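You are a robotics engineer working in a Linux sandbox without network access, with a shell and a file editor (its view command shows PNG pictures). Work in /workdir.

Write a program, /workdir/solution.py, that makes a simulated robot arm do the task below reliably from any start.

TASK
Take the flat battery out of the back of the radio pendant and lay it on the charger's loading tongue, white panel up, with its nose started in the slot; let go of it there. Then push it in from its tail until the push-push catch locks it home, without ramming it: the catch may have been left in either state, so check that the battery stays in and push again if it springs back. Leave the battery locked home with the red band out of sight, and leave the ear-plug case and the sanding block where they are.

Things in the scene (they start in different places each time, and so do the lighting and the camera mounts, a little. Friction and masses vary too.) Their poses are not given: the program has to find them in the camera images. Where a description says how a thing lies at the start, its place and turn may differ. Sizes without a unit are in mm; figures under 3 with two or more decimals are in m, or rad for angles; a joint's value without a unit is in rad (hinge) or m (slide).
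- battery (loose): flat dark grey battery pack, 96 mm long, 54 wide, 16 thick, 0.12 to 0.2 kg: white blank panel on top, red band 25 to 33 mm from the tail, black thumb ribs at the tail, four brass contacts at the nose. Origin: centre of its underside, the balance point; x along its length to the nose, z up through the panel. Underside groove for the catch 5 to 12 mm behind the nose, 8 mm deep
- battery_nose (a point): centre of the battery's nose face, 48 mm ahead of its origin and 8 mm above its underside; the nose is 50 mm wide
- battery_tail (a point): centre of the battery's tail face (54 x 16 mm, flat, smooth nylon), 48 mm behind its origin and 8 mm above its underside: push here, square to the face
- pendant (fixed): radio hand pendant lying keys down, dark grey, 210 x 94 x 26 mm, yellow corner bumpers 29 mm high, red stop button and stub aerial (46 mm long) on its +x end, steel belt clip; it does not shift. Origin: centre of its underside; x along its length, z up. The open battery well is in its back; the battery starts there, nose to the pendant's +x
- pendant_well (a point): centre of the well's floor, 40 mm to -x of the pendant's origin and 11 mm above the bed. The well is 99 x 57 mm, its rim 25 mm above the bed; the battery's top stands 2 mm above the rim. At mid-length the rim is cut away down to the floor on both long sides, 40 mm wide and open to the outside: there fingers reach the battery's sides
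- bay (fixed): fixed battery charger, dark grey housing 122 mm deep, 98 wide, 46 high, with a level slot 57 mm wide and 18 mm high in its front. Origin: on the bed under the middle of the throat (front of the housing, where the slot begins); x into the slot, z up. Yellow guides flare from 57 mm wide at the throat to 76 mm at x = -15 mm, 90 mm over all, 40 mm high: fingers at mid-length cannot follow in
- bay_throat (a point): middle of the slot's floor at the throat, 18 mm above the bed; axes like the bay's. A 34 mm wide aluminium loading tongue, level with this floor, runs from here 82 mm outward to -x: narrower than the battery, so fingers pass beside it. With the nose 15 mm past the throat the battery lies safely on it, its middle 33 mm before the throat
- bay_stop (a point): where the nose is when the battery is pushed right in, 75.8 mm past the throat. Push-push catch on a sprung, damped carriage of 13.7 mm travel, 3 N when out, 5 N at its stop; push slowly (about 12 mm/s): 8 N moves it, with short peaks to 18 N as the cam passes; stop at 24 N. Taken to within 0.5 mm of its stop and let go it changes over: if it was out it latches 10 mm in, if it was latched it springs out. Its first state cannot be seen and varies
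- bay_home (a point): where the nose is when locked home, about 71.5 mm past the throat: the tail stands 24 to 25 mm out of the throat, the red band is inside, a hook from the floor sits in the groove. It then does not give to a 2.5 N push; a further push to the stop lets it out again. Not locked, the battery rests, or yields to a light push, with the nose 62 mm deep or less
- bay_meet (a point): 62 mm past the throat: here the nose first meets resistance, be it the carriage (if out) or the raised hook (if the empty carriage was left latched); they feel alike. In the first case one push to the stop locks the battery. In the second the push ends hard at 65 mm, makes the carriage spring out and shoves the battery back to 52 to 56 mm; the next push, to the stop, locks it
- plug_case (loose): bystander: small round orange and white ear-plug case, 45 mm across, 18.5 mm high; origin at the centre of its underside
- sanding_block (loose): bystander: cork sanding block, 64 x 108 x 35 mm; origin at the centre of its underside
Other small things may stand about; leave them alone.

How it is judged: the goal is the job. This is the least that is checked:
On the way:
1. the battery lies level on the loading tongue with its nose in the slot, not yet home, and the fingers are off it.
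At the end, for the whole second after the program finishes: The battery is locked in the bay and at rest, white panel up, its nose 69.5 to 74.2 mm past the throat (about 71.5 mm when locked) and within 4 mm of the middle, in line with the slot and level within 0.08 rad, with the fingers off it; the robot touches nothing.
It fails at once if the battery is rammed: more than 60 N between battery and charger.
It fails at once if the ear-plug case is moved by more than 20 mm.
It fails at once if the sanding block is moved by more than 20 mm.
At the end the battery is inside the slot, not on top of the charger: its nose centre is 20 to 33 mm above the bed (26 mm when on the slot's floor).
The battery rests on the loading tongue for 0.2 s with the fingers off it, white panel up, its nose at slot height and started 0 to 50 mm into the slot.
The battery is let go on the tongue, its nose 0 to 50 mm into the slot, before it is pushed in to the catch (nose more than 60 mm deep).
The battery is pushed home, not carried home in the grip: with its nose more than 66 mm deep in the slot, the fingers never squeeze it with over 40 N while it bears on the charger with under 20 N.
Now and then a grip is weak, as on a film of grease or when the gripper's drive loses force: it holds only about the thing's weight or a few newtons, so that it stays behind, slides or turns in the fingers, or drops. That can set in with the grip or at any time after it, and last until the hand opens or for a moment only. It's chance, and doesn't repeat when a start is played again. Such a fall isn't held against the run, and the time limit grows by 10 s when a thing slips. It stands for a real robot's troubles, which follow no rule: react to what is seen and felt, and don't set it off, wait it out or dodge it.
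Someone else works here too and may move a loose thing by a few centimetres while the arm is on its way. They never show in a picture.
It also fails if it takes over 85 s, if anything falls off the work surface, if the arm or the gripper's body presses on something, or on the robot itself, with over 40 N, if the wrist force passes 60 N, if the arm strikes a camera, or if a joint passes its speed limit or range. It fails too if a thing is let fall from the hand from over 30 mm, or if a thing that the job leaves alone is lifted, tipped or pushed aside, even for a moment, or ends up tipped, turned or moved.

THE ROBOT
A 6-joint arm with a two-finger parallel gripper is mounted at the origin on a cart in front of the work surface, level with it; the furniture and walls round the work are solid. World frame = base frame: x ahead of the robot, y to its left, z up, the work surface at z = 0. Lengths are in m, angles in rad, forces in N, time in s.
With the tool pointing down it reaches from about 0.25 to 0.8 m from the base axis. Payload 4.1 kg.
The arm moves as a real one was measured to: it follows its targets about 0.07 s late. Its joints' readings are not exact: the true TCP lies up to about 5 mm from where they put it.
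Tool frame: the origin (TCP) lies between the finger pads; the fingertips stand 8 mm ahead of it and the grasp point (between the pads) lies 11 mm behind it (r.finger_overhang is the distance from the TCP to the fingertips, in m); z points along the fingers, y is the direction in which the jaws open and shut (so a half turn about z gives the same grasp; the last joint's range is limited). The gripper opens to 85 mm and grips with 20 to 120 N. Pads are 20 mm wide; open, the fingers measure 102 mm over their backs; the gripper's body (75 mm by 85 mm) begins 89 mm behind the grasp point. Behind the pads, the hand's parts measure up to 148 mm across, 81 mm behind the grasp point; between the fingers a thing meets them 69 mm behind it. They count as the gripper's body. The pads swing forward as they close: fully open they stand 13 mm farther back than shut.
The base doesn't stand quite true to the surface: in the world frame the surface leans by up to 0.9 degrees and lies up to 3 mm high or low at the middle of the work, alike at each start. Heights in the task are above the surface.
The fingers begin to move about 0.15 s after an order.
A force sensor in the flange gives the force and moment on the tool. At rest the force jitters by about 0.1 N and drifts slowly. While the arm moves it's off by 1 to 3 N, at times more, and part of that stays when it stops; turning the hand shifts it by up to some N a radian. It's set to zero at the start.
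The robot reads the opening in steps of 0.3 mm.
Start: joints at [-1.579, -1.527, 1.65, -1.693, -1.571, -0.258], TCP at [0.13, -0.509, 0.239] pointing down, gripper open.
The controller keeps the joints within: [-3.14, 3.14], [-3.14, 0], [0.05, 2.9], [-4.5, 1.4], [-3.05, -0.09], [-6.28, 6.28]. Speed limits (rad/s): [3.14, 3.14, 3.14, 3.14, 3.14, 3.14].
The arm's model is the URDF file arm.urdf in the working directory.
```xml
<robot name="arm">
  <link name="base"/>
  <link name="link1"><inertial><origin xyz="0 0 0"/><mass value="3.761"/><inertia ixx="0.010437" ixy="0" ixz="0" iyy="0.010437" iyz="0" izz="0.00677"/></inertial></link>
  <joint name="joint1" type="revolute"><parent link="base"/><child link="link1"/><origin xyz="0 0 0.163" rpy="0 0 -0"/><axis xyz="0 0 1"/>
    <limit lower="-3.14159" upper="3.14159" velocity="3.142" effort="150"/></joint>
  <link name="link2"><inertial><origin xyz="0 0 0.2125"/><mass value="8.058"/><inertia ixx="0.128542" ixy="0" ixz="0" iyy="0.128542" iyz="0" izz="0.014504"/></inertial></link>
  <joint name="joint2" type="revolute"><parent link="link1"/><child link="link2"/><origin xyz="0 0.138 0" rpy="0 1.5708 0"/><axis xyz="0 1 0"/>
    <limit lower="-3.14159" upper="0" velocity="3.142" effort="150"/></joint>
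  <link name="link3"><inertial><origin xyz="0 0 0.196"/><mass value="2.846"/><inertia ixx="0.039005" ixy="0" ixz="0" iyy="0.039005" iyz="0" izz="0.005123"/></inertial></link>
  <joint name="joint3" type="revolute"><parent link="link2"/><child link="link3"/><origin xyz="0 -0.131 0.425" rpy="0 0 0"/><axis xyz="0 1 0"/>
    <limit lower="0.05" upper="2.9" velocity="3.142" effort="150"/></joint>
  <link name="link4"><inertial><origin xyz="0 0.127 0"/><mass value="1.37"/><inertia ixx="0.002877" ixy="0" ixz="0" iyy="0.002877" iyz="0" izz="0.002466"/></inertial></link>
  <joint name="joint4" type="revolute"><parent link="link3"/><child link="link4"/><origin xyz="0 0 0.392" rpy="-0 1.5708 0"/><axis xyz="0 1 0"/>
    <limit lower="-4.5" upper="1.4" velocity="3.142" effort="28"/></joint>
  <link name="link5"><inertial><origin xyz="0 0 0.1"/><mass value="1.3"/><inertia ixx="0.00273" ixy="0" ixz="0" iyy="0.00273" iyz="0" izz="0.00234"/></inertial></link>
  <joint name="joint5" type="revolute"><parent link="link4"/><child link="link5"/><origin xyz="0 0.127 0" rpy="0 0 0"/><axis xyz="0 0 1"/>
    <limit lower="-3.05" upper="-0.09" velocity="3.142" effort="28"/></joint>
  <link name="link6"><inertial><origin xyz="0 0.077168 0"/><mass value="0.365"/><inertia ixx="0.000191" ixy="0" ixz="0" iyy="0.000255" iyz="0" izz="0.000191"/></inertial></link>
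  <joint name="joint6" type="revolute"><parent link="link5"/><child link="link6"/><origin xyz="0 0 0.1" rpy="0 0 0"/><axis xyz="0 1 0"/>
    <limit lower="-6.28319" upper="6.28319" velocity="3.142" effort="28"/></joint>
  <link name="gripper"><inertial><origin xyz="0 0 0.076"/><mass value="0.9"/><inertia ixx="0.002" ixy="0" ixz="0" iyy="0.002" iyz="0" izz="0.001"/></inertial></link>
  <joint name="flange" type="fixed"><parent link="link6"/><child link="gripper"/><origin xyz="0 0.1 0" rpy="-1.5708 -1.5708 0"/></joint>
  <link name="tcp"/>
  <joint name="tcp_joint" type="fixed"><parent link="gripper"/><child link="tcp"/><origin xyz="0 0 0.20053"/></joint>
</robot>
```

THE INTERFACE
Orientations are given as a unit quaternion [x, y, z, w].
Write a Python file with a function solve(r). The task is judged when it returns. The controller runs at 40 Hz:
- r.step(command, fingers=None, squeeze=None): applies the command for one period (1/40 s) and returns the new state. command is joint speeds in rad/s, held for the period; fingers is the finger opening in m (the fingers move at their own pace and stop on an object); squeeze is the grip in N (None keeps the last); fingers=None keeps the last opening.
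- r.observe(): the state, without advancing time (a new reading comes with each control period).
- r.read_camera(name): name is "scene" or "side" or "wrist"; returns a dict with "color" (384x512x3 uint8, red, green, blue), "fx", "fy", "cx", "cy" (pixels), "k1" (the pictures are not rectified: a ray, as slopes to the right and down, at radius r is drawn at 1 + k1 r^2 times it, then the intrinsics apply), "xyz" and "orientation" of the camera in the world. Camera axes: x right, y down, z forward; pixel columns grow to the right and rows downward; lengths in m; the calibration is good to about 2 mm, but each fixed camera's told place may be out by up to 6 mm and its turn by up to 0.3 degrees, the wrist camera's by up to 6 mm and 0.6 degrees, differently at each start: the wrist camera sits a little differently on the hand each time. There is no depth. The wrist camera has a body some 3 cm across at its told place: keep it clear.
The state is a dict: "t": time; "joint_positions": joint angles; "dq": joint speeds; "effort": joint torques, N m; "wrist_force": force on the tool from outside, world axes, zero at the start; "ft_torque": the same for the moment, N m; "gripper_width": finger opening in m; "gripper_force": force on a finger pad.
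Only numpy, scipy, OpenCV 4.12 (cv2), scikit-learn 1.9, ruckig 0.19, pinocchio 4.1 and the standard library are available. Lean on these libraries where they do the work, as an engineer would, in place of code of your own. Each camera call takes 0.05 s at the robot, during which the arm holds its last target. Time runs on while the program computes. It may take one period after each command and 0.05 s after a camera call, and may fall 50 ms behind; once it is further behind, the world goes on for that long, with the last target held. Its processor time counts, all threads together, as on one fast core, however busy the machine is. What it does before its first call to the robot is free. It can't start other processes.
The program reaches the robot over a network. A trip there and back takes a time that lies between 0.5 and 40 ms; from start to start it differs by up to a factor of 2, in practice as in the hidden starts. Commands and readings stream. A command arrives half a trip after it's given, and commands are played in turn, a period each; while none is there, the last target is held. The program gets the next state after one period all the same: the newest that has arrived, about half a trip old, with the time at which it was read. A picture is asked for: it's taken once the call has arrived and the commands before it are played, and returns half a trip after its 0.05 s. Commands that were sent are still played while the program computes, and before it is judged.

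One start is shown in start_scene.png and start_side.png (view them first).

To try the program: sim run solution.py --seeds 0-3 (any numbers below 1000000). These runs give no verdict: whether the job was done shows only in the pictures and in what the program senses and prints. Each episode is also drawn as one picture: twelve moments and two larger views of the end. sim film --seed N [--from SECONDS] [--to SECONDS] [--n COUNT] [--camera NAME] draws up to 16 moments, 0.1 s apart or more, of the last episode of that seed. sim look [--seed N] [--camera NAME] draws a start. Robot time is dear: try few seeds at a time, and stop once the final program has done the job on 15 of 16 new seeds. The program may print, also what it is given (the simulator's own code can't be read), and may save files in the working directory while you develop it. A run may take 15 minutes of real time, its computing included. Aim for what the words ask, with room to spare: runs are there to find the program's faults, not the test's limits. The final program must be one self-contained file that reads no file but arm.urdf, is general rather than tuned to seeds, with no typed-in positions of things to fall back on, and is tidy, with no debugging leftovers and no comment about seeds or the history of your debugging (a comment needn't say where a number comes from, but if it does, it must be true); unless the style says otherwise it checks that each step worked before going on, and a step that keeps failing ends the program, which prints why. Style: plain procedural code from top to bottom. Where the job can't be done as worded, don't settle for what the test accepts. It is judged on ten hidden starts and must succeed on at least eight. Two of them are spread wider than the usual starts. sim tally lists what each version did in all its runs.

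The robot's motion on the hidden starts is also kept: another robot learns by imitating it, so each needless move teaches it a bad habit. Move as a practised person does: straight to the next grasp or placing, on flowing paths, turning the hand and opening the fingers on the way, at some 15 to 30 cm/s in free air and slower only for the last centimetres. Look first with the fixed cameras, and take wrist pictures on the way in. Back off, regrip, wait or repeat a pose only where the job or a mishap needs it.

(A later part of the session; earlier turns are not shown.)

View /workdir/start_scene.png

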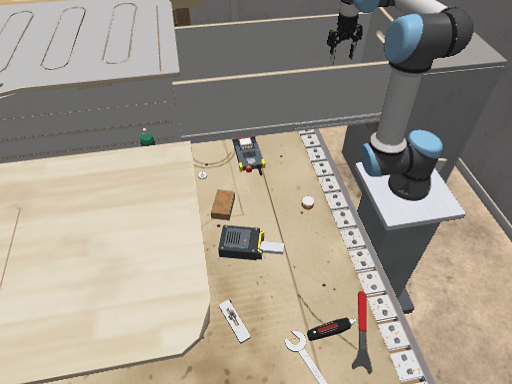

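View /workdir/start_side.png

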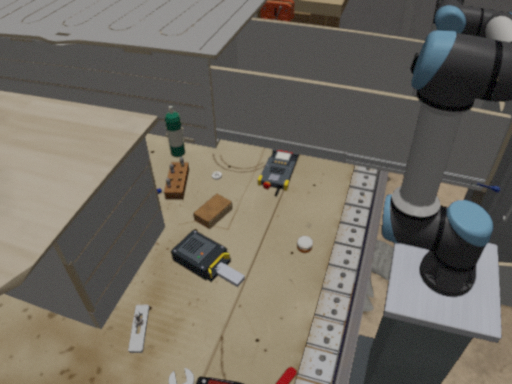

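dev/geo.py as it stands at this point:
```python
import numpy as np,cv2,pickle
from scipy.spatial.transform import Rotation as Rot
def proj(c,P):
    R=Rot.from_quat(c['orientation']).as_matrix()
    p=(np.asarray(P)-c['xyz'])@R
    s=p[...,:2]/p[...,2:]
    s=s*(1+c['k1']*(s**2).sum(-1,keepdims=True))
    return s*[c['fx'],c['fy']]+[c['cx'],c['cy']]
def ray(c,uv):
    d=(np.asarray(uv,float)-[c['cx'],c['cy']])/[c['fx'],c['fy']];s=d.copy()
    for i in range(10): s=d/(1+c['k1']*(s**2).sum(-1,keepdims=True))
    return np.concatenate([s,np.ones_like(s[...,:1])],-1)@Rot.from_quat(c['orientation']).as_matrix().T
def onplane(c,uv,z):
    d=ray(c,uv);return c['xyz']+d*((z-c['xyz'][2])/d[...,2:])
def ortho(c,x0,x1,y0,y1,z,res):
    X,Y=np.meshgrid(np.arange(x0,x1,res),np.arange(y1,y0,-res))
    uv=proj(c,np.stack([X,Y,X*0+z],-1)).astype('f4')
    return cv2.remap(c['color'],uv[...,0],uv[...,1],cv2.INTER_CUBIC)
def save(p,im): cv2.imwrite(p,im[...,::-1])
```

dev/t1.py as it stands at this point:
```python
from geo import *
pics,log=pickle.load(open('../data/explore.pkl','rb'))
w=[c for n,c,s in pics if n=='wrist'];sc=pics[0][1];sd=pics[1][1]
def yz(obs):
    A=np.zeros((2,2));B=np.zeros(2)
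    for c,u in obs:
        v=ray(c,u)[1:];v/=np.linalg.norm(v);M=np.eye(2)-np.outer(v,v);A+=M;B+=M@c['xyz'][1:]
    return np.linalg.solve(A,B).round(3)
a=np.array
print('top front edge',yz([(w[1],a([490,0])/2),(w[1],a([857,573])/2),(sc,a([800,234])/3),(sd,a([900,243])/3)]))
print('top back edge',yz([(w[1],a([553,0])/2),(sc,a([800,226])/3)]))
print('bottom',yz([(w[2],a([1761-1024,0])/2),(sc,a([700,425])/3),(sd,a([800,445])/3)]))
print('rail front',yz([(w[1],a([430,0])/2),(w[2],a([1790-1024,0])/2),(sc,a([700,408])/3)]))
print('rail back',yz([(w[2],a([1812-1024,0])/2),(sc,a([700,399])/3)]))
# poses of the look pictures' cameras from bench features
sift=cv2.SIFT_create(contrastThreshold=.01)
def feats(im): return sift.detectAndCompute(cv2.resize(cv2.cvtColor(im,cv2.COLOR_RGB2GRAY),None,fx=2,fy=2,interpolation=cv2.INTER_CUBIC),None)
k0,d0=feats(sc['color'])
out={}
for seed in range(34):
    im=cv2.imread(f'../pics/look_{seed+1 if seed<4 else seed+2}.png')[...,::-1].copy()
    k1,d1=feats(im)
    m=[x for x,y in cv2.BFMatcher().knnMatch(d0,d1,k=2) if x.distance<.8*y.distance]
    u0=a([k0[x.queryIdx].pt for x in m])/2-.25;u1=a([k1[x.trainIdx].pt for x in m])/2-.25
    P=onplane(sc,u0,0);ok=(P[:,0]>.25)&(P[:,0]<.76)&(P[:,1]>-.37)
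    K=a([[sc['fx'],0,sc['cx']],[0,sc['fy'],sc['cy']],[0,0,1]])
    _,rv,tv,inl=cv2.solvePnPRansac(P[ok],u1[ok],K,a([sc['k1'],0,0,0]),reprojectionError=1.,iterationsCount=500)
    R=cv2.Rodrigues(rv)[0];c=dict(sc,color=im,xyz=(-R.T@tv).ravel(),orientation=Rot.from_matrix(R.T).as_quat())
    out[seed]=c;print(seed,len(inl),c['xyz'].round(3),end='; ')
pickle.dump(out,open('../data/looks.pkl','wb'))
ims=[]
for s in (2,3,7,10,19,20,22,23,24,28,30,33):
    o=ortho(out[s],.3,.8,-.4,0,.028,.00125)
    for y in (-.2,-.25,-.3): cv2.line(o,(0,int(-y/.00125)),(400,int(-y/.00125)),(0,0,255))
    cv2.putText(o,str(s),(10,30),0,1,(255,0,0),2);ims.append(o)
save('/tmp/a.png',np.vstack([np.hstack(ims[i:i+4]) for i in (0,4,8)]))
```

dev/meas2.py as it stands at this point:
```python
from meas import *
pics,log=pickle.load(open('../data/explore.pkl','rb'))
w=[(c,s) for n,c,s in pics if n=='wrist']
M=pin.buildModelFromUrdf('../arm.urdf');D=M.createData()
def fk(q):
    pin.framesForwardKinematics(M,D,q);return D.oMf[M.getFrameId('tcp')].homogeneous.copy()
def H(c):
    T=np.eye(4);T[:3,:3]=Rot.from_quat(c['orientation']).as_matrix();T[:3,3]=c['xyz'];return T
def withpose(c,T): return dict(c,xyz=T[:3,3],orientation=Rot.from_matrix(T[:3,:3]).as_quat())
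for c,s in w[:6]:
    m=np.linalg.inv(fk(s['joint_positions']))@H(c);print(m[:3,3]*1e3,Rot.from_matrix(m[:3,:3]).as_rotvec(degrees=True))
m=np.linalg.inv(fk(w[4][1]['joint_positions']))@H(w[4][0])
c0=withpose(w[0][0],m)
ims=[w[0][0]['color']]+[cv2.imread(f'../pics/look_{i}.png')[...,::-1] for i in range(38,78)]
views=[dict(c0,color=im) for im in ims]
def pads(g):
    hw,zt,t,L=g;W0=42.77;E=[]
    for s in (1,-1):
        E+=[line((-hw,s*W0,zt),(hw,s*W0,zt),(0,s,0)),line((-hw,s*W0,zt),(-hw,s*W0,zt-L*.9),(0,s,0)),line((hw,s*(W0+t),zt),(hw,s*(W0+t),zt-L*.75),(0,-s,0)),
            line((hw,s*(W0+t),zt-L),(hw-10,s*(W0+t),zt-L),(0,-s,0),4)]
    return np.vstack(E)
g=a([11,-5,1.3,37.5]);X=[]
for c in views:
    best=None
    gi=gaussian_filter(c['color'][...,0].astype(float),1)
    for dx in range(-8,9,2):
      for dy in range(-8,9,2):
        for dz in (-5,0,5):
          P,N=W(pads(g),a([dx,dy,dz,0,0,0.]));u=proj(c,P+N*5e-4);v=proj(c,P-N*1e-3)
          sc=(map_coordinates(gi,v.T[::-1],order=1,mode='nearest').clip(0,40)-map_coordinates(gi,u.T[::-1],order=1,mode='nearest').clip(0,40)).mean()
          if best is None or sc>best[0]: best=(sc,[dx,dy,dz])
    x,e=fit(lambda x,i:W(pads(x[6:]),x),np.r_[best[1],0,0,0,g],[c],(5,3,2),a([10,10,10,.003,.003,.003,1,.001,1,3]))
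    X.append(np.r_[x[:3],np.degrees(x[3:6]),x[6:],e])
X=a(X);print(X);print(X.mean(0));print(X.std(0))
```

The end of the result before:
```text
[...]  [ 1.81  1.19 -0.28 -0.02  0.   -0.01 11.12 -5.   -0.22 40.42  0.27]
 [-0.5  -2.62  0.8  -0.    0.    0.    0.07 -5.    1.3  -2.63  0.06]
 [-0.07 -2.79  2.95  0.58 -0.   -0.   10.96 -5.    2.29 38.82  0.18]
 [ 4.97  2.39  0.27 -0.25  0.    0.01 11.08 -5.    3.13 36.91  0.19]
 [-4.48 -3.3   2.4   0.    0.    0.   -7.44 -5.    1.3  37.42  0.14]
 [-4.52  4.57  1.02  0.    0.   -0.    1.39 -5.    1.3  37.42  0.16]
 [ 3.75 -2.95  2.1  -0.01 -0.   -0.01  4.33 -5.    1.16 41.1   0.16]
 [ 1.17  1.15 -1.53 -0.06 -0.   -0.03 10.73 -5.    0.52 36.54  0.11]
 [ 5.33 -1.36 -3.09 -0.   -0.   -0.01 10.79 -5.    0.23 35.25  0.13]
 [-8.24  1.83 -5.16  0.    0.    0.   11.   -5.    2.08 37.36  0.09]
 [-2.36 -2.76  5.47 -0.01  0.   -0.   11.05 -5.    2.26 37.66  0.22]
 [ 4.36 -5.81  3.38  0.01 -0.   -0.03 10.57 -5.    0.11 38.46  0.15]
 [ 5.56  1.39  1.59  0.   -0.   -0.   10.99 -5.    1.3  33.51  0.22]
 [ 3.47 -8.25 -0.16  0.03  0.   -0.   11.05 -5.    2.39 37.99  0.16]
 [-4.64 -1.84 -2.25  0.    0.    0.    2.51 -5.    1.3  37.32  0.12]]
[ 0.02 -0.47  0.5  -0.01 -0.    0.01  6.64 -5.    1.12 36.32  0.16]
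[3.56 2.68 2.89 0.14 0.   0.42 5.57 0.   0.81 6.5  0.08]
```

```bash
cd /workdir/dev; cat > t2.py <<'E'
exec(open('meas2.py').read().split("g=a([11")[0])
print(ims[0][270:330:6,150:185,0]); 
save('/tmp/a.png',np.vstack([np.hstack([(255*(im[230:,100:470]/255)**.5).astype('u1') for im in ims[i:i+4]]) for i in range(0,24,4)]))
c=views[0]
for u in [(178.2,253.5),(179.8,293),(143.3,335),(371.5,252.5),(369,291),(432.5,333),(155.5,379),(416,379)]:
    d=ray(c,u);y=42.77e-3*np.sign(u[0]-270);print(u,(c['xyz']+d*(y-.84e-3*0-c['xyz'][1])/d[1])*1e3)
E
python3 t2.py
```

View /tmp/a.png

```text
[  84.06  -10.69 -180.12] [-12.76 -12.65  89.35]
[  84.06  -10.69 -180.12] [-12.76 -12.65  89.35]
[  81.28   -2.39 -186.09] [-12.7  -12.65  89.95]
[  84.06  -10.69 -180.11] [-12.76 -12.65  89.35]
[  84.06  -10.69 -180.11] [-12.76 -12.65  89.35]
[  84.06  -10.69 -180.11] [-12.76 -12.65  89.35]
[[115 117 112 114  65  43  46  47  48  50  48  48  46  48  48  48  48  43  13   5   0   4   1   1   0   3   3   4   1 112 112 112 112 113 111]
 [113  87  59  47  45  45  49  48  47  45  46  44  45  46  46  43  17   5   6   4   0   5   3   0   5   2   2   7   2 112 112 112 111 112 114]
 [ 45  48  47  47  47  43  44  46  46  46  48  47  49  30  10   0   6   0   8   1   2   3   2   3   4   9   3   0   1   0 109 113 110 113 113]
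 [ 50  48  46  49  48  46  46  45  49  45  48  22   1   5   0   0   1   4   1   5   1   0   5   0   1  10   2   4   0   7  50  50  47  51  51]
 [ 48  49  47  45  48  47  48  47  41  20   5   2   3   3   5   6   1   1   0   0   4   0   7   2   0   0   4   0   1   2  47  53  49  50  49]
 [ 48  48  49  46  51  49  31   6   1   0   8   2   2   1   1   0   0   2   2   6   3   0   2   8   4   0   4   0  34  48  51  51  50  51  48]
 [ 46  46  49  47  32   7   0   1   4   1   0   9   1   4   5   3   6   9   3   0   7   3   0   0   1   0   0  43  52  51  51  50  52  51  50]
 [ 48  45  25   3   3   0   2   0   2   0   8   6   7   7   0   6   4   5   6   5   0   1   3   1   0  43  52  50  49  50  50  51  49  50  49]
 [  9   4   1   1   2   0   0   0   2   3   8   0   5   0   0   0   8   3   7   3   2   5   1  36  50  51  51  49  50  50  54  50  51  50  50]
 [  2   2   3   3   3   5   2   3   0   0   0   2   1   4   0   3   0   3   2   1   2  36  50  50  48  50  52  50  48  50  52  52  49  50  50]]
(178.2, 253.5) [  3.44 -42.77  -0.32]
(179.8, 293) [-15.95 -42.77  -1.72]
(143.3, 335) [  6.63 -42.77 -67.8 ]
(371.5, 252.5) [ 7.5  42.77 -8.64]
(369, 291) [-10.43  42.77 -10.18]
(432.5, 333) [ 10.86  42.77 -73.62]
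(155.5, 379) [-17.84 -42.77 -57.97]
(416, 379) [-10.36  42.77 -67.66]
```

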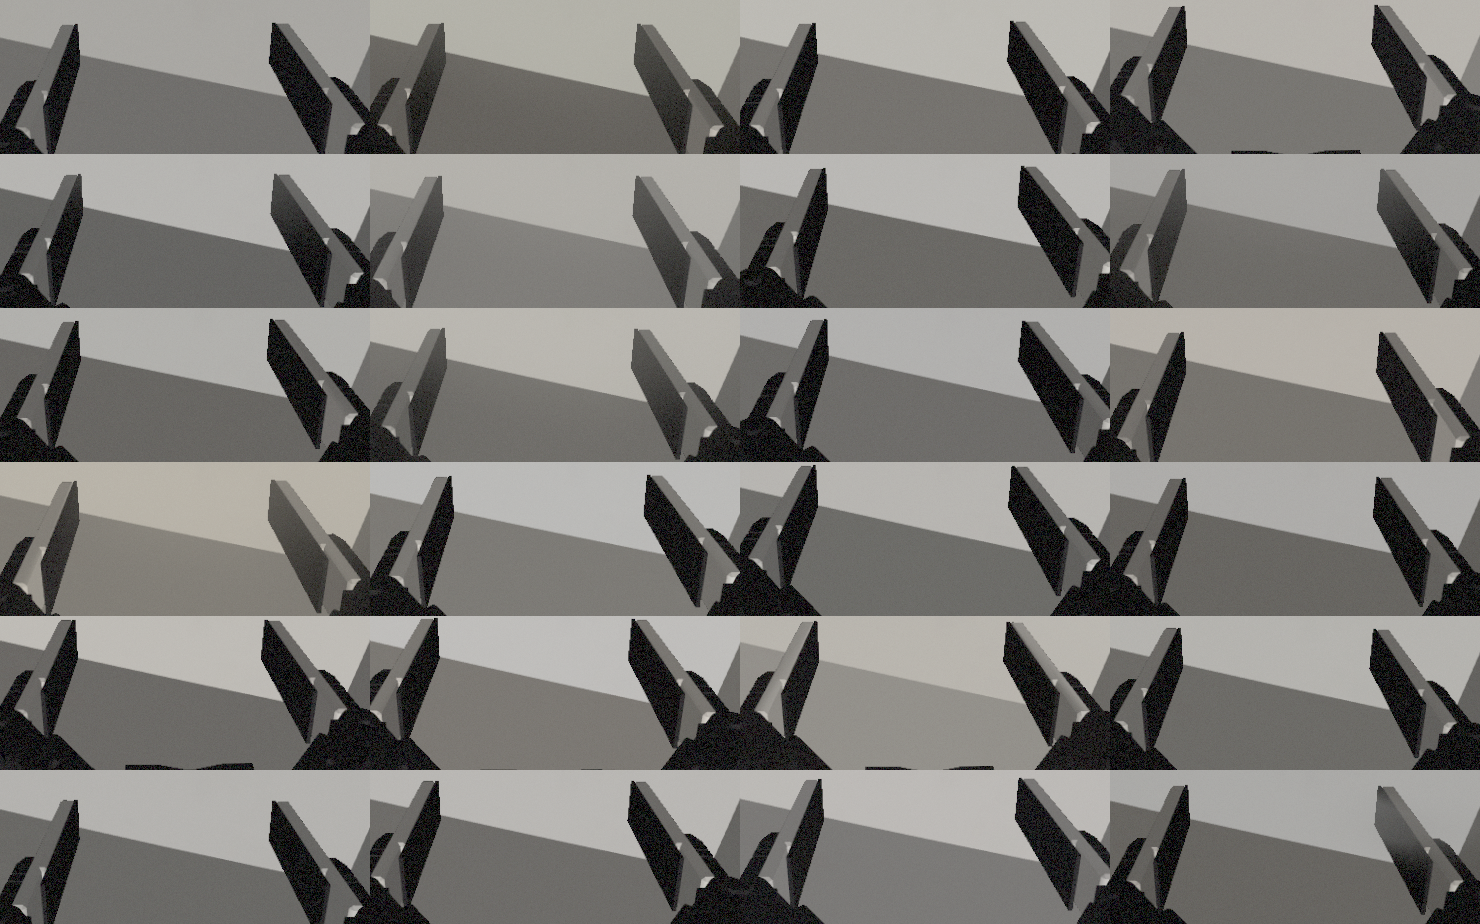

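```bash
cd /workdir; cat > dev/vis.py <<'E'
from types import SimpleNamespace

import cv2
import numpy as np
import pinocchio as pin
from scipy.optimize import least_squares
from scipy.spatial.transform import Rotation

MM = 0.001
DEG = np.pi / 180


# ---------------------------------------------------------------- frames

def frame(x=0.0, y=0.0, z=0.0, yaw=0.0, pitch=0.0, roll=0.0):
    return pin.SE3(pin.rpy.rpyToMatrix(roll, pitch, yaw), np.array([x, y, z], float))


def numbers(pose):
    """The arguments of frame() that give this pose."""
    return np.r_[pose.translation, pin.rpy.matrixToRpy(pose.rotation)[::-1]]


def placed(pose, points):
    return points @ pose.rotation.T + pose.translation


# ---------------------------------------------------------------- what things look like

def edge(start, end, count=8):
    """Short steps along a straight edge (mm). Its bright side is on the left as the camera sees it."""
    start, end = np.array(start, float), np.array(end, float)
    points = start + np.linspace(0.12, 0.88, count)[:, None] * (end - start)
    return np.stack([points, points + 0.01 * (end - start)], axis=1) * MM


def bright_box(x0, x1, y0, y1, z, count):
    corners = [(x0, y0, z), (x1, y0, z), (x1, y1, z), (x0, y1, z)]
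    return np.vstack([edge(corners[i - 1], corners[i], count) for i in range(4)])


def bright_disc(x, y, z, radius, count=14):
    turn = np.linspace(0, 2 * np.pi, count, endpoint=False)[:, None] + [0, 0.05]
    return np.stack([x + radius * np.cos(turn), y + radius * np.sin(turn), z + 0 * turn], axis=2) * MM


def both_sides(*edges):
    """The edges and their mirror images across y = 0."""
    left = np.vstack(edges)
    return np.vstack([left, left[:, ::-1] * [1, -1, 1]])


# ---------------------------------------------------------------- seeing

def project(view, points):
    local = (points - view.pose.translation) @ view.pose.rotation
    slopes = local[..., :2] / local[..., 2:]
    radius2 = slopes[..., :1] ** 2 + slopes[..., 1:] ** 2
    return slopes * (1 + view.k1 * radius2) * view.focal + view.centre


def sample(image, pixels):
    """Image values at a 2-D array of pixel positions."""
    return cv2.remap(image, pixels.astype(np.float32), None, cv2.INTER_LINEAR, borderMode=cv2.BORDER_REPLICATE)


def edge_pixels(view, edges, pose):
    """Where the edges are drawn, and their normals from the bright side to the dark."""
    ends = project(view, placed(pose, edges))
    along = ends[:, 1] - ends[:, 0]
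    along /= np.linalg.norm(along, axis=1, keepdims=True)
    return ends[:, 0], along[:, ::-1] * [-1, 1]


def fit_edges(view, edges, guess, spread, reach):
    """Pose of an edge model in a picture, and the share of its edges that were found there.

    The model is looked for up to `reach` pixels from `guess`; `spread` says how far
    (x, y, z, yaw, pitch, roll), in the model's own axes, may be expected to differ.
    """
    image = cv2.GaussianBlur(view.color[..., 0].astype(np.float32), (0, 0), 0.8)
    pixels, normals = edge_pixels(view, edges, guess)
    steps = np.arange(-reach, reach + 1, 2.5)
    shifts = np.stack(np.meshgrid(steps, steps), axis=2).reshape(-1, 1, 2)
    contrast = sample(image, pixels - 2.5 * normals + shifts) - sample(image, pixels + 2.5 * normals + shifts)
    shift = shifts[np.clip(contrast, -30, 30).sum(axis=1).argmax()]

    change = np.zeros(6)
    for span in (7, 4, 2):
        pixels, normals = edge_pixels(view, edges, guess * frame(*change * spread))
        pixels, shift = pixels + shift, 0
        offsets = np.arange(-span, span + 0.1, 0.25)
        across = pixels[:, None] + offsets[:, None] * normals[:, None]
        drop = sample(image, across - 0.75 * normals[:, None]) - sample(image, across + 0.75 * normals[:, None])
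        peak = drop.max(axis=1, keepdims=True)
        near = abs(offsets - offsets[drop.argmax(axis=1), None]) < 1.6
        weights = np.maximum(drop - 0.6 * peak, 0) * near + 1e-9
        found = pixels + normals * (weights @ offsets / weights.sum(axis=1))[:, None]
        shown = ((pixels > 3) & (pixels < np.array(image.shape[::-1]) - 4)).all(axis=1)
        clear = shown & (peak[:, 0] > 6)

        def misses(change):
            drawn = project(view, placed(guess * frame(*change * spread), edges[:, 0]))
            return ((drawn - found) * normals).sum(axis=1)[clear]

        def residuals(change):
            miss, scale = misses(change), span / 4
            return np.r_[np.sign(miss) * scale * np.sqrt(np.log1p((miss / scale) ** 2)), 0.5 * change]

        change = least_squares(residuals, change, method="lm", ftol=1e-3).x
    share = (abs(misses(change)) < 0.8).sum() / max(shown.sum(), len(edges) / 2)
    return guess * frame(*change * spread), share


def as_view(picture):
    pose = pin.SE3(Rotation.from_quat(picture["orientation"]).as_matrix(), np.array(picture["xyz"], float))
    return SimpleNamespace(color=picture["color"], pose=pose, k1=picture["k1"],
                           focal=np.array([picture["fx"], picture["fy"]]),
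                           centre=np.array([picture["cx"], picture["cy"]]))
E
cd dev; cat > meas3.py <<'E'
from vis import *
import pickle,time
np.set_printoptions(precision=2,suppress=True,linewidth=150)
pics,log=pickle.load(open('../data/explore.pkl','rb'))
w=[(c,s) for n,c,s in pics if n=='wrist']
M=pin.buildModelFromUrdf('../arm.urdf');D=M.createData()
def hand(q):
    pin.framesForwardKinematics(M,D,q);return D.oMf[M.getFrameId('tcp')]*frame(roll=np.pi)
def fingers(g,W=42.77):
    xn,xf,zt,T,zh,dw=g;W=W+dw
    return both_sides(edge((xn,W,zt),(xf,W,zt),10),edge((xf,W,zt),(xf,W,zt+40),10),edge((xn,W+T,zh+22),(xn,W+T,zh+1),8),edge((xn,W+T-.5,zh),(xn,W+1.5,zh),6))
def overlay(v,E,p,f=3):
    im=cv2.resize(v.color,None,fx=f,fy=f,interpolation=cv2.INTER_CUBIC);u,n=edge_pixels(v,E,p)
    for a,b in zip(u,n): cv2.line(im,tuple(np.round((a+.5)*f-.5).astype(int)),tuple(np.round((a+2*b+.5)*f-.5).astype(int)),(0,255,255))
    return im[...,::-1]
if __name__=='__main__':
  H=hand(w[0][1]['joint_positions'])
  views=[as_view(dict(w[0][0],color=im)) for im in [w[0][0]['color']]+[cv2.imread(f'../pics/look_{i}.png')[...,::-1].copy() for i in range(38,78)]]
  g=np.array([9.5,-9.5,5,7,5.5,0]);sp=np.array([4*MM,4*MM,4*MM,.5*DEG,.1*DEG,.1*DEG])
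  for it in range(5):
    t=time.time();R=[fit_edges(v,fingers(g),H,sp,25) for v in views];t=(time.time()-t)/len(views)
    X=np.array([np.r_[numbers(H.inverse()*p)/[MM,MM,MM,DEG,DEG,DEG],s] for p,s in R]);print(g,X.mean(0),X.std(0),X[:,6].min(),t)
    # mean residual of each edge point -> geometry
    obs=[]
    for v,(p,s) in zip(views,R):
        im=cv2.GaussianBlur(v.color[...,0].astype('f4'),(0,0),.8);u,n=edge_pixels(v,fingers(g),p);o=np.arange(-3,3.1,.1)
        A=u[:,None]+o[:,None]*n[:,None];d=sample(im,A-.75*n[:,None])-sample(im,A+.75*n[:,None]);wt=np.maximum(d-.6*d.max(1,keepdims=True),0)+1e-9
        obs.append((u+n*(wt@o/wt.sum(1))[:,None],n,d.max(1)>6))
    def res(x):
        gg=np.r_[x[:5],0];dl=x[5:].reshape(-1,4);out=[]
        for v,(f,n,ok),d in zip(views,obs,dl):
            out.append(((project(v,placed(H*frame(*d[:3]*MM,d[3]*DEG),fingers(gg)[:,0]))-f)*n).sum(1)[ok]);out.append(d*[.02,.02,.02,.2])
        return np.concatenate(out+[[(x[0]+x[1])*30]])
    x=least_squares(res,np.r_[g[:5],X[:,:4].ravel()],loss='soft_l1',f_scale=.5,max_nfev=8).x;g=np.r_[x[:5],0]
  print(X)
  cv2.imwrite('/tmp/a.png',np.vstack([overlay(views[i],fingers(g),R[i][0])[690:1100,300:1400] for i in (0,1,5)]))
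E
python3 meas3.py
```

View /tmp/a.png

```text
[ 9.5 -9.5  5.   7.   5.5  0. ] [ 0.07  0.67 -1.08 -0.11 -0.04 -0.02  0.98] [2.89 2.7  2.51 0.3  0.01 0.03 0.03] 0.9117647058823529 0.022926481758675923
[ 9.43 -9.43  4.12  7.53  2.78  0.  ] [-0.51  0.65 -0.03 -0.06 -0.   -0.01  1.  ] [2.91 2.71 2.52 0.3  0.02 0.05 0.  ] 0.9852941176470589 0.023318488423417254
[ 9.42 -9.42  4.12  7.55  2.71  0.  ] [-0.52  0.65 -0.01 -0.06 -0.   -0.01  1.  ] [2.91 2.71 2.52 0.31 0.02 0.05 0.  ] 0.9852941176470589 0.026154012214846728
[ 9.42 -9.42  4.12  7.55  2.7   0.  ] [-0.52  0.65 -0.01 -0.06 -0.   -0.01  1.  ] [2.91 2.71 2.52 0.31 0.02 0.05 0.  ] 0.9852941176470589 0.02202277067230969
[ 9.42 -9.42  4.12  7.55  2.71  0.  ] [-0.52  0.65 -0.01 -0.06 -0.   -0.01  1.  ] [2.91 2.71 2.52 0.31 0.02 0.05 0.  ] 0.9852941176470589 0.017834558719541968
[[-3.92 -0.92  2.6   0.31  0.02  0.09  1.  ]
 [-4.4   1.21  1.54 -0.3   0.01 -0.05  1.  ]
 [-3.17  0.21  2.79  0.5   0.01 -0.04  1.  ]
 [ 1.71  1.37 -4.53  0.2  -0.   -0.08  1.  ]
 [-3.22 -1.94  0.53 -0.06  0.01 -0.05  1.  ]
 [-3.32  2.12  2.39 -0.03  0.01 -0.07  1.  ]
 [ 0.65 -4.51  1.64  0.52  0.01  0.    1.  ]
 [-0.03  0.3   2.3  -0.04 -0.02  0.03  1.  ]
 [-0.43 -0.58 -1.94  0.54 -0.02  0.03  1.  ]
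 [-4.76  1.41 -2.48 -0.28 -0.01 -0.03  1.  ]
 [ 1.11 -4.91  1.63 -0.57 -0.   -0.07  1.  ]
 [-3.7   0.71  3.71 -0.04  0.   -0.02  1.  ]
 [-2.09 -0.42  1.25  0.26 -0.    0.02  1.  ]
 [ 0.5  -2.69  1.87  0.25 -0.01 -0.01  1.  ]
 [ 4.72 -0.15  0.76 -0.36 -0.01 -0.1   0.99]
 [-2.43  0.77 -2.75  0.23 -0.01 -0.01  1.  ]
 [ 2.09  1.1  -5.99 -0.29 -0.02  0.05  1.  ]
 [ 4.55  3.99 -0.83 -0.34 -0.02 -0.04  1.  ]
 [ 1.73  0.36 -4.64 -0.26 -0.01 -0.05  1.  ]
 [-0.12  2.69 -1.3  -0.61  0.02 -0.02  1.  ]
 [-6.62 -0.7   3.89 -0.43  0.02 -0.06  1.  ]
 [ 0.51  3.72 -1.37 -0.31 -0.03 -0.01  0.99]
 [ 3.16 -2.91  2.68  0.22 -0.   -0.03  1.  ]
 [-2.41 -0.1  -2.71 -0.32  0.   -0.    1.  ]
 [-1.35  1.46  3.    0.26  0.01 -0.03  1.  ]
 [-3.9   0.27 -1.6   0.24 -0.02  0.    1.  ]
 [-0.28 -1.31  1.17 -0.29  0.01  0.03  1.  ]
 [-1.49  2.57  0.09 -0.06 -0.02 -0.06  1.  ]
 [-2.24  2.82 -2.25  0.28 -0.02  0.06  1.  ]
 [ 3.7  -2.39  0.51 -0.32 -0.02  0.    1.  ]
 [-3.14  3.26 -1.21 -0.26  0.03  0.02  1.  ]
 [-3.19 -4.6  -0.06  0.25 -0.   -0.02  0.99]
 [ 2.04  2.93 -1.25  0.24 -0.01  0.01  1.  ]
 [-0.25 -1.35  2.83  0.01  0.02  0.03  1.  ]
 [ 3.62  0.92  2.49 -0.27 -0.02 -0.01  0.99]
 [ 2.44  4.8  -2.13 -0.55 -0.   -0.03  1.  ]
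 [-2.11  2.67 -4.79 -0.02  0.01  0.04  1.  ]
 [ 1.09  5.75 -1.98 -0.01  0.02  0.06  1.  ]
 [ 5.15 -1.37 -0.5  -0.34 -0.03 -0.04  1.  ]
 [ 1.96  8.16  0.84 -0.23 -0.    0.1   1.  ]
 [-3.46  2.    3.21 -0.07 -0.01 -0.13  1.  ]]
```

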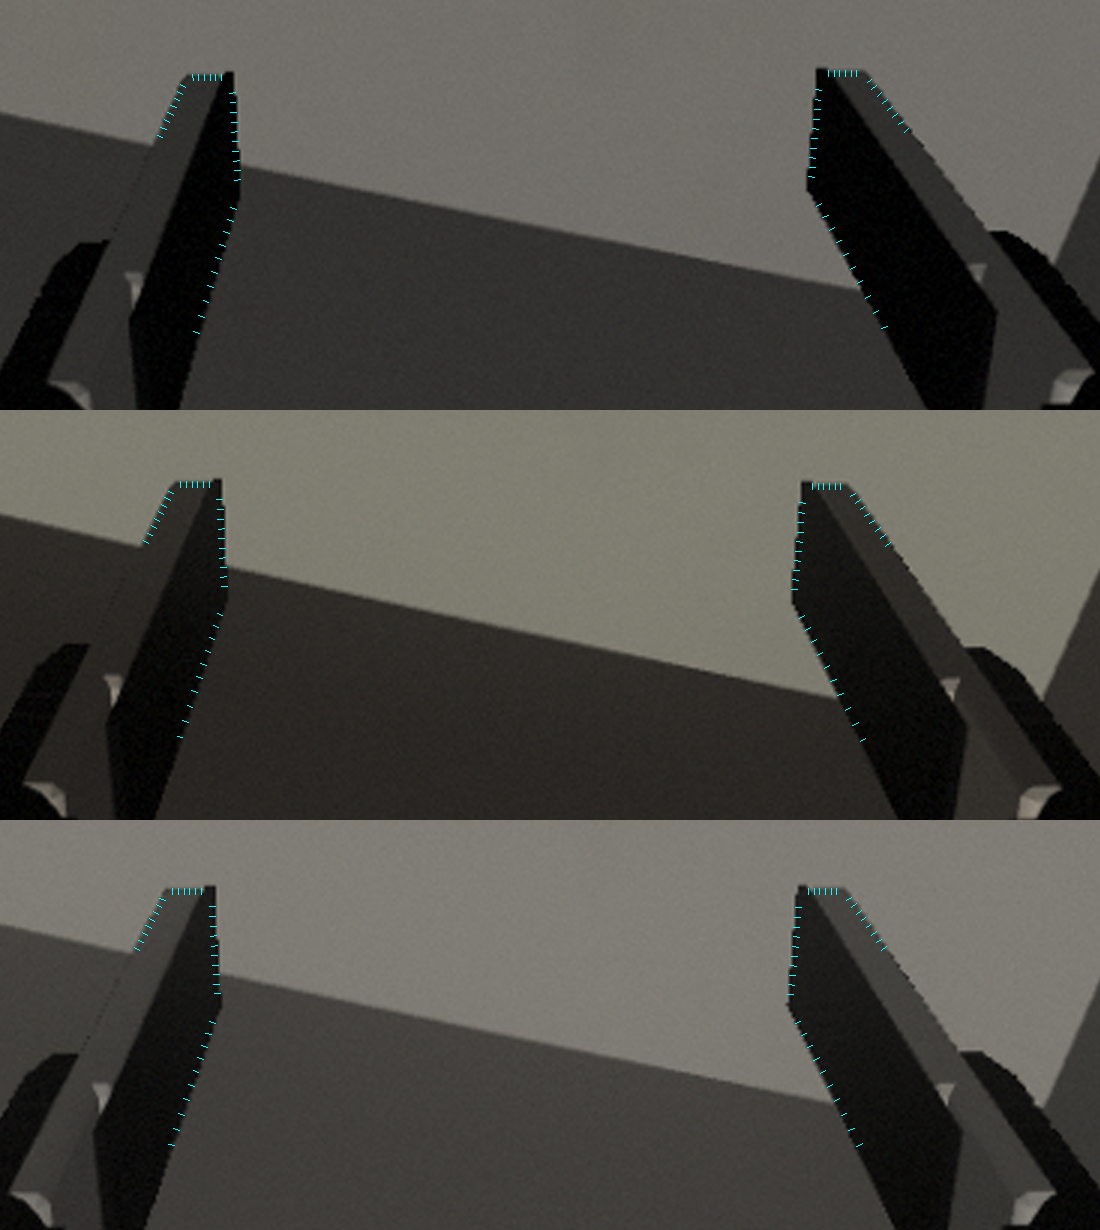

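```bash
cd /workdir/dev; cat > meas4.py <<'E'
from meas3 import *
H=hand(w[0][1]['joint_positions'])
views=[as_view(dict(w[0][0],color=im)) for im in [w[0][0]['color']]+[cv2.imread(f'../pics/look_{i}.png')[...,::-1].copy() for i in range(38,78)]]
sp=np.array([4*MM,4*MM,4*MM,.5*DEG,.1*DEG,.1*DEG])
def resid(v,E,p):
    im=cv2.GaussianBlur(v.color[...,0].astype('f4'),(0,0),.8);u,n=edge_pixels(v,E,p);o=np.arange(-3,3.1,.1)
    A=u[:,None]+o[:,None]*n[:,None];d=sample(im,A-.75*n[:,None])-sample(im,A+.75*n[:,None]);wt=np.maximum(d-.6*d.max(1,keepdims=True),0)+1e-9
    return np.where(d.max(1)>6,wt@o/wt.sum(1),np.nan)
g=[10,-9.4,4.4,7.1,4.4,0];E=fingers(g)
R=[fit_edges(v,E,H,sp,25) for v in views]
print(np.mean([numbers(H.inverse()*p)/[MM,MM,MM,DEG,DEG,DEG] for p,s in R],0),np.nanmedian([resid(v,E,p) for v,(p,s) in zip(views,R)],0))
v=views[0];fix=v.pose.inverse()*H*R[0][0].inverse()*v.pose
V=[as_view(c) for c,s in w]
for v in V: v.pose=v.pose*fix
for i in (3,4,5,6,7,9,10):
    h=hand(w[i][1]['joint_positions']);W=w[i][1]['gripper_width']*500
    p,s=fit_edges(V[i],fingers(g,W),h*frame(z=-(42.77-W)*.6e-3),sp,15);print(W*2,numbers(h.inverse()*p)/[MM,MM,MM,DEG,DEG,DEG],s)
BAT=np.vstack([bright_box(-11,23,-22,22,16,8),bright_box(-23,-15,-27.3,27.3,16,6)]+[bright_box(38.1,47.2,y-2.5,y+2.5,16,2) for y in(-16.5,-5.5,5.5,16.5)])
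sp=np.array([15*MM,15*MM,6*MM,3*DEG,.2*DEG,.2*DEG])
for i in (6,7,8):
    p,s=fit_edges(V[i],BAT,frame(.616,.185,.011,1.57),sp,45);print('bat',numbers(p)/[MM,MM,MM,DEG,DEG,DEG],s)
    p,s=fit_edges(V[i],BAT,p,sp*[1,1,1,1,100,100],3);print('   free',numbers(p)/[MM,MM,MM,DEG,DEG,DEG],s)
def bay(g):
    sx,sy,r,hw,lx,fx=g
    return both_sides(bright_disc(sx,sy,46.4,r),edge((5,hw,44.5),(45,hw,44.5),10),edge((fx,0,45),(fx,30,45),6),edge((lx,28,42),(lx,17,42),4),edge((fx,47,45),(fx,41,45),0))
g=[11.8,43,3,49,-7.8,0]
for i in (3,4):
    E=bay(g);p,s=fit_edges(V[i],E,frame(.585,-.09,0,-.24),sp,45);print('bay',numbers(p)/[MM,MM,MM,DEG,DEG,DEG],s);print(resid(V[i],E,p))
    from geo import onplane
    c=dict(w[i][0],xyz=V[i].pose.translation,orientation=Rotation.from_matrix(V[i].pose.rotation).as_quat())
    T=np.vstack([edge((-82,16,18),(-82,-16,18)),edge((-20,17,18),(-80,17,18)),edge((-80,-17,18),(-20,-17,18))]);print(resid(V[i],T,p))
cv2.imwrite('/tmp/a.png',overlay(V[4],np.vstack([E,T]),p,4)[:950,700:1700])
E
python3 meas4.py
```

View /tmp/a.png

```text
[-0.48  0.67 -0.24 -0.07 -0.   -0.01] [-0.1  -0.17 -0.09 -0.05  0.04  0.08 -0.14 -0.15 -0.16 -0.09 -0.15 -0.11 -0.11 -0.11 -0.12 -0.05 -0.06 -0.07 -0.09 -0.1  -0.19 -0.19 -0.19 -0.21
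 -0.21 -0.2  -0.23 -0.17 -0.02 -0.05 -0.04 -0.04 -0.    0.38 -0.04 -0.03  0.04  0.01 -0.03  0.07  0.1   0.01 -0.04  0.04  0.02  0.07  0.06  0.01
  0.01 -0.01  0.02 -0.06 -0.09 -0.08  0.07  0.1   0.05  0.07  0.04  0.01  0.05  0.03 -0.08 -0.09 -0.06 -0.07  0.07  0.28]
85.53999999999999 [-0.03  0.03 -0.23  0.04 -0.01  0.03] 0.9852941176470589
85.53999999999999 [-0.03  0.03 -0.2   0.05  0.01  0.05] 1.0
85.53999999999999 [-0.03  0.03 -0.21  0.05  0.01  0.05] 1.0
85.53999999999999 [-0.03  0.02 -0.22  0.05  0.01  0.05] 0.9411764705882353
85.53999999999999 [ 0.    0.03 -0.16  0.04  0.01  0.05] 1.0
70.077 [ 0.13  0.07 -5.58  0.18 -0.    0.04] 0.8970588235294118
53.955999999999996 [ 0.27  0.1  -8.88  0.18  0.    0.04] 0.6911764705882353
bat [624.76 183.42  11.71  91.8    0.01  -0.  ] 1.0
   free [624.79 183.35  11.61  91.79   0.16  -0.09] 1.0
bat [624.69 183.49  11.85  91.85   0.06  -0.02] 1.0
   free [624.79 183.24  11.53  91.83   0.52  -0.28] 1.0
bat [624.61 183.47  11.7   91.82   0.08   0.  ] 1.0
   free [624.65 183.29  11.51  91.8    0.4   -0.03] 1.0
bay [ 594.28 -102.55    1.01  -16.01   -0.05    0.  ] 0.8676470588235294
[ 0.08 -0.26 -0.57 -0.69 -0.77 -0.71 -0.44 -0.36  0.16  0.63  0.7   0.81  0.71  0.42 -0.2  -0.32 -0.25 -0.17 -0.22 -0.17 -0.11 -0.31 -0.24 -0.5
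 -0.35 -0.28 -0.25 -0.32 -0.48 -0.42 -0.7  -0.13 -0.59 -0.68  0.02 -0.51 -0.89 -1.   -0.89 -0.88 -0.8  -0.34  0.26  0.71  0.94  0.97  0.95  0.54
 -0.23 -0.18 -0.13 -0.27 -0.21 -0.16 -0.29 -0.24 -0.22 -0.34 -0.28 -0.16 -0.24 -0.31 -0.35 -0.23 -0.8  -0.81 -0.63 -0.33]
[-0.79 -0.75 -0.66 -0.76 -0.92 -1.03 -1.04 -0.97 -1.3  -1.35 -1.36 -1.39 -1.38 -1.32 -1.2  -0.7  -1.47 -1.01 -1.25 -1.45 -1.43 -1.31 -1.45 -1.52]
bay [ 594.01 -102.94    0.99  -15.97   -0.09   -0.02] 0.8059701492537313
[-0.23 -0.95 -1.51 -1.64 -1.67 -1.53 -0.94 -0.35  0.56  1.1   1.47  1.54  1.27  0.52 -0.27 -0.3  -0.32 -0.32 -0.35 -0.09 -0.08 -0.09 -0.11 -0.14
 -0.29 -0.21 -0.17 -0.39 -0.25 -0.11 -0.76 -0.61 -0.61 -0.12 -0.01 -0.33 -0.67 -0.7  -0.81 -0.66 -0.51 -0.25  0.24  0.63  0.85  0.86  0.75  0.43
 -0.27 -0.26 -0.3  -0.24 -0.18 -0.15 -0.21 -0.32 -0.33 -0.32 -0.09 -0.19 -0.35 -0.19 -0.24 -0.3  -0.63 -0.51 -0.74 -0.67]
[-1.16 -0.3  -0.93 -0.9  -1.17 -1.17 -1.21 -0.21 -1.33 -1.25 -1.23 -1.29 -1.21 -1.25 -1.22 -0.6  -1.65 -1.66 -1.09 -1.81 -1.79 -1.78 -1.75 -1.63]
```

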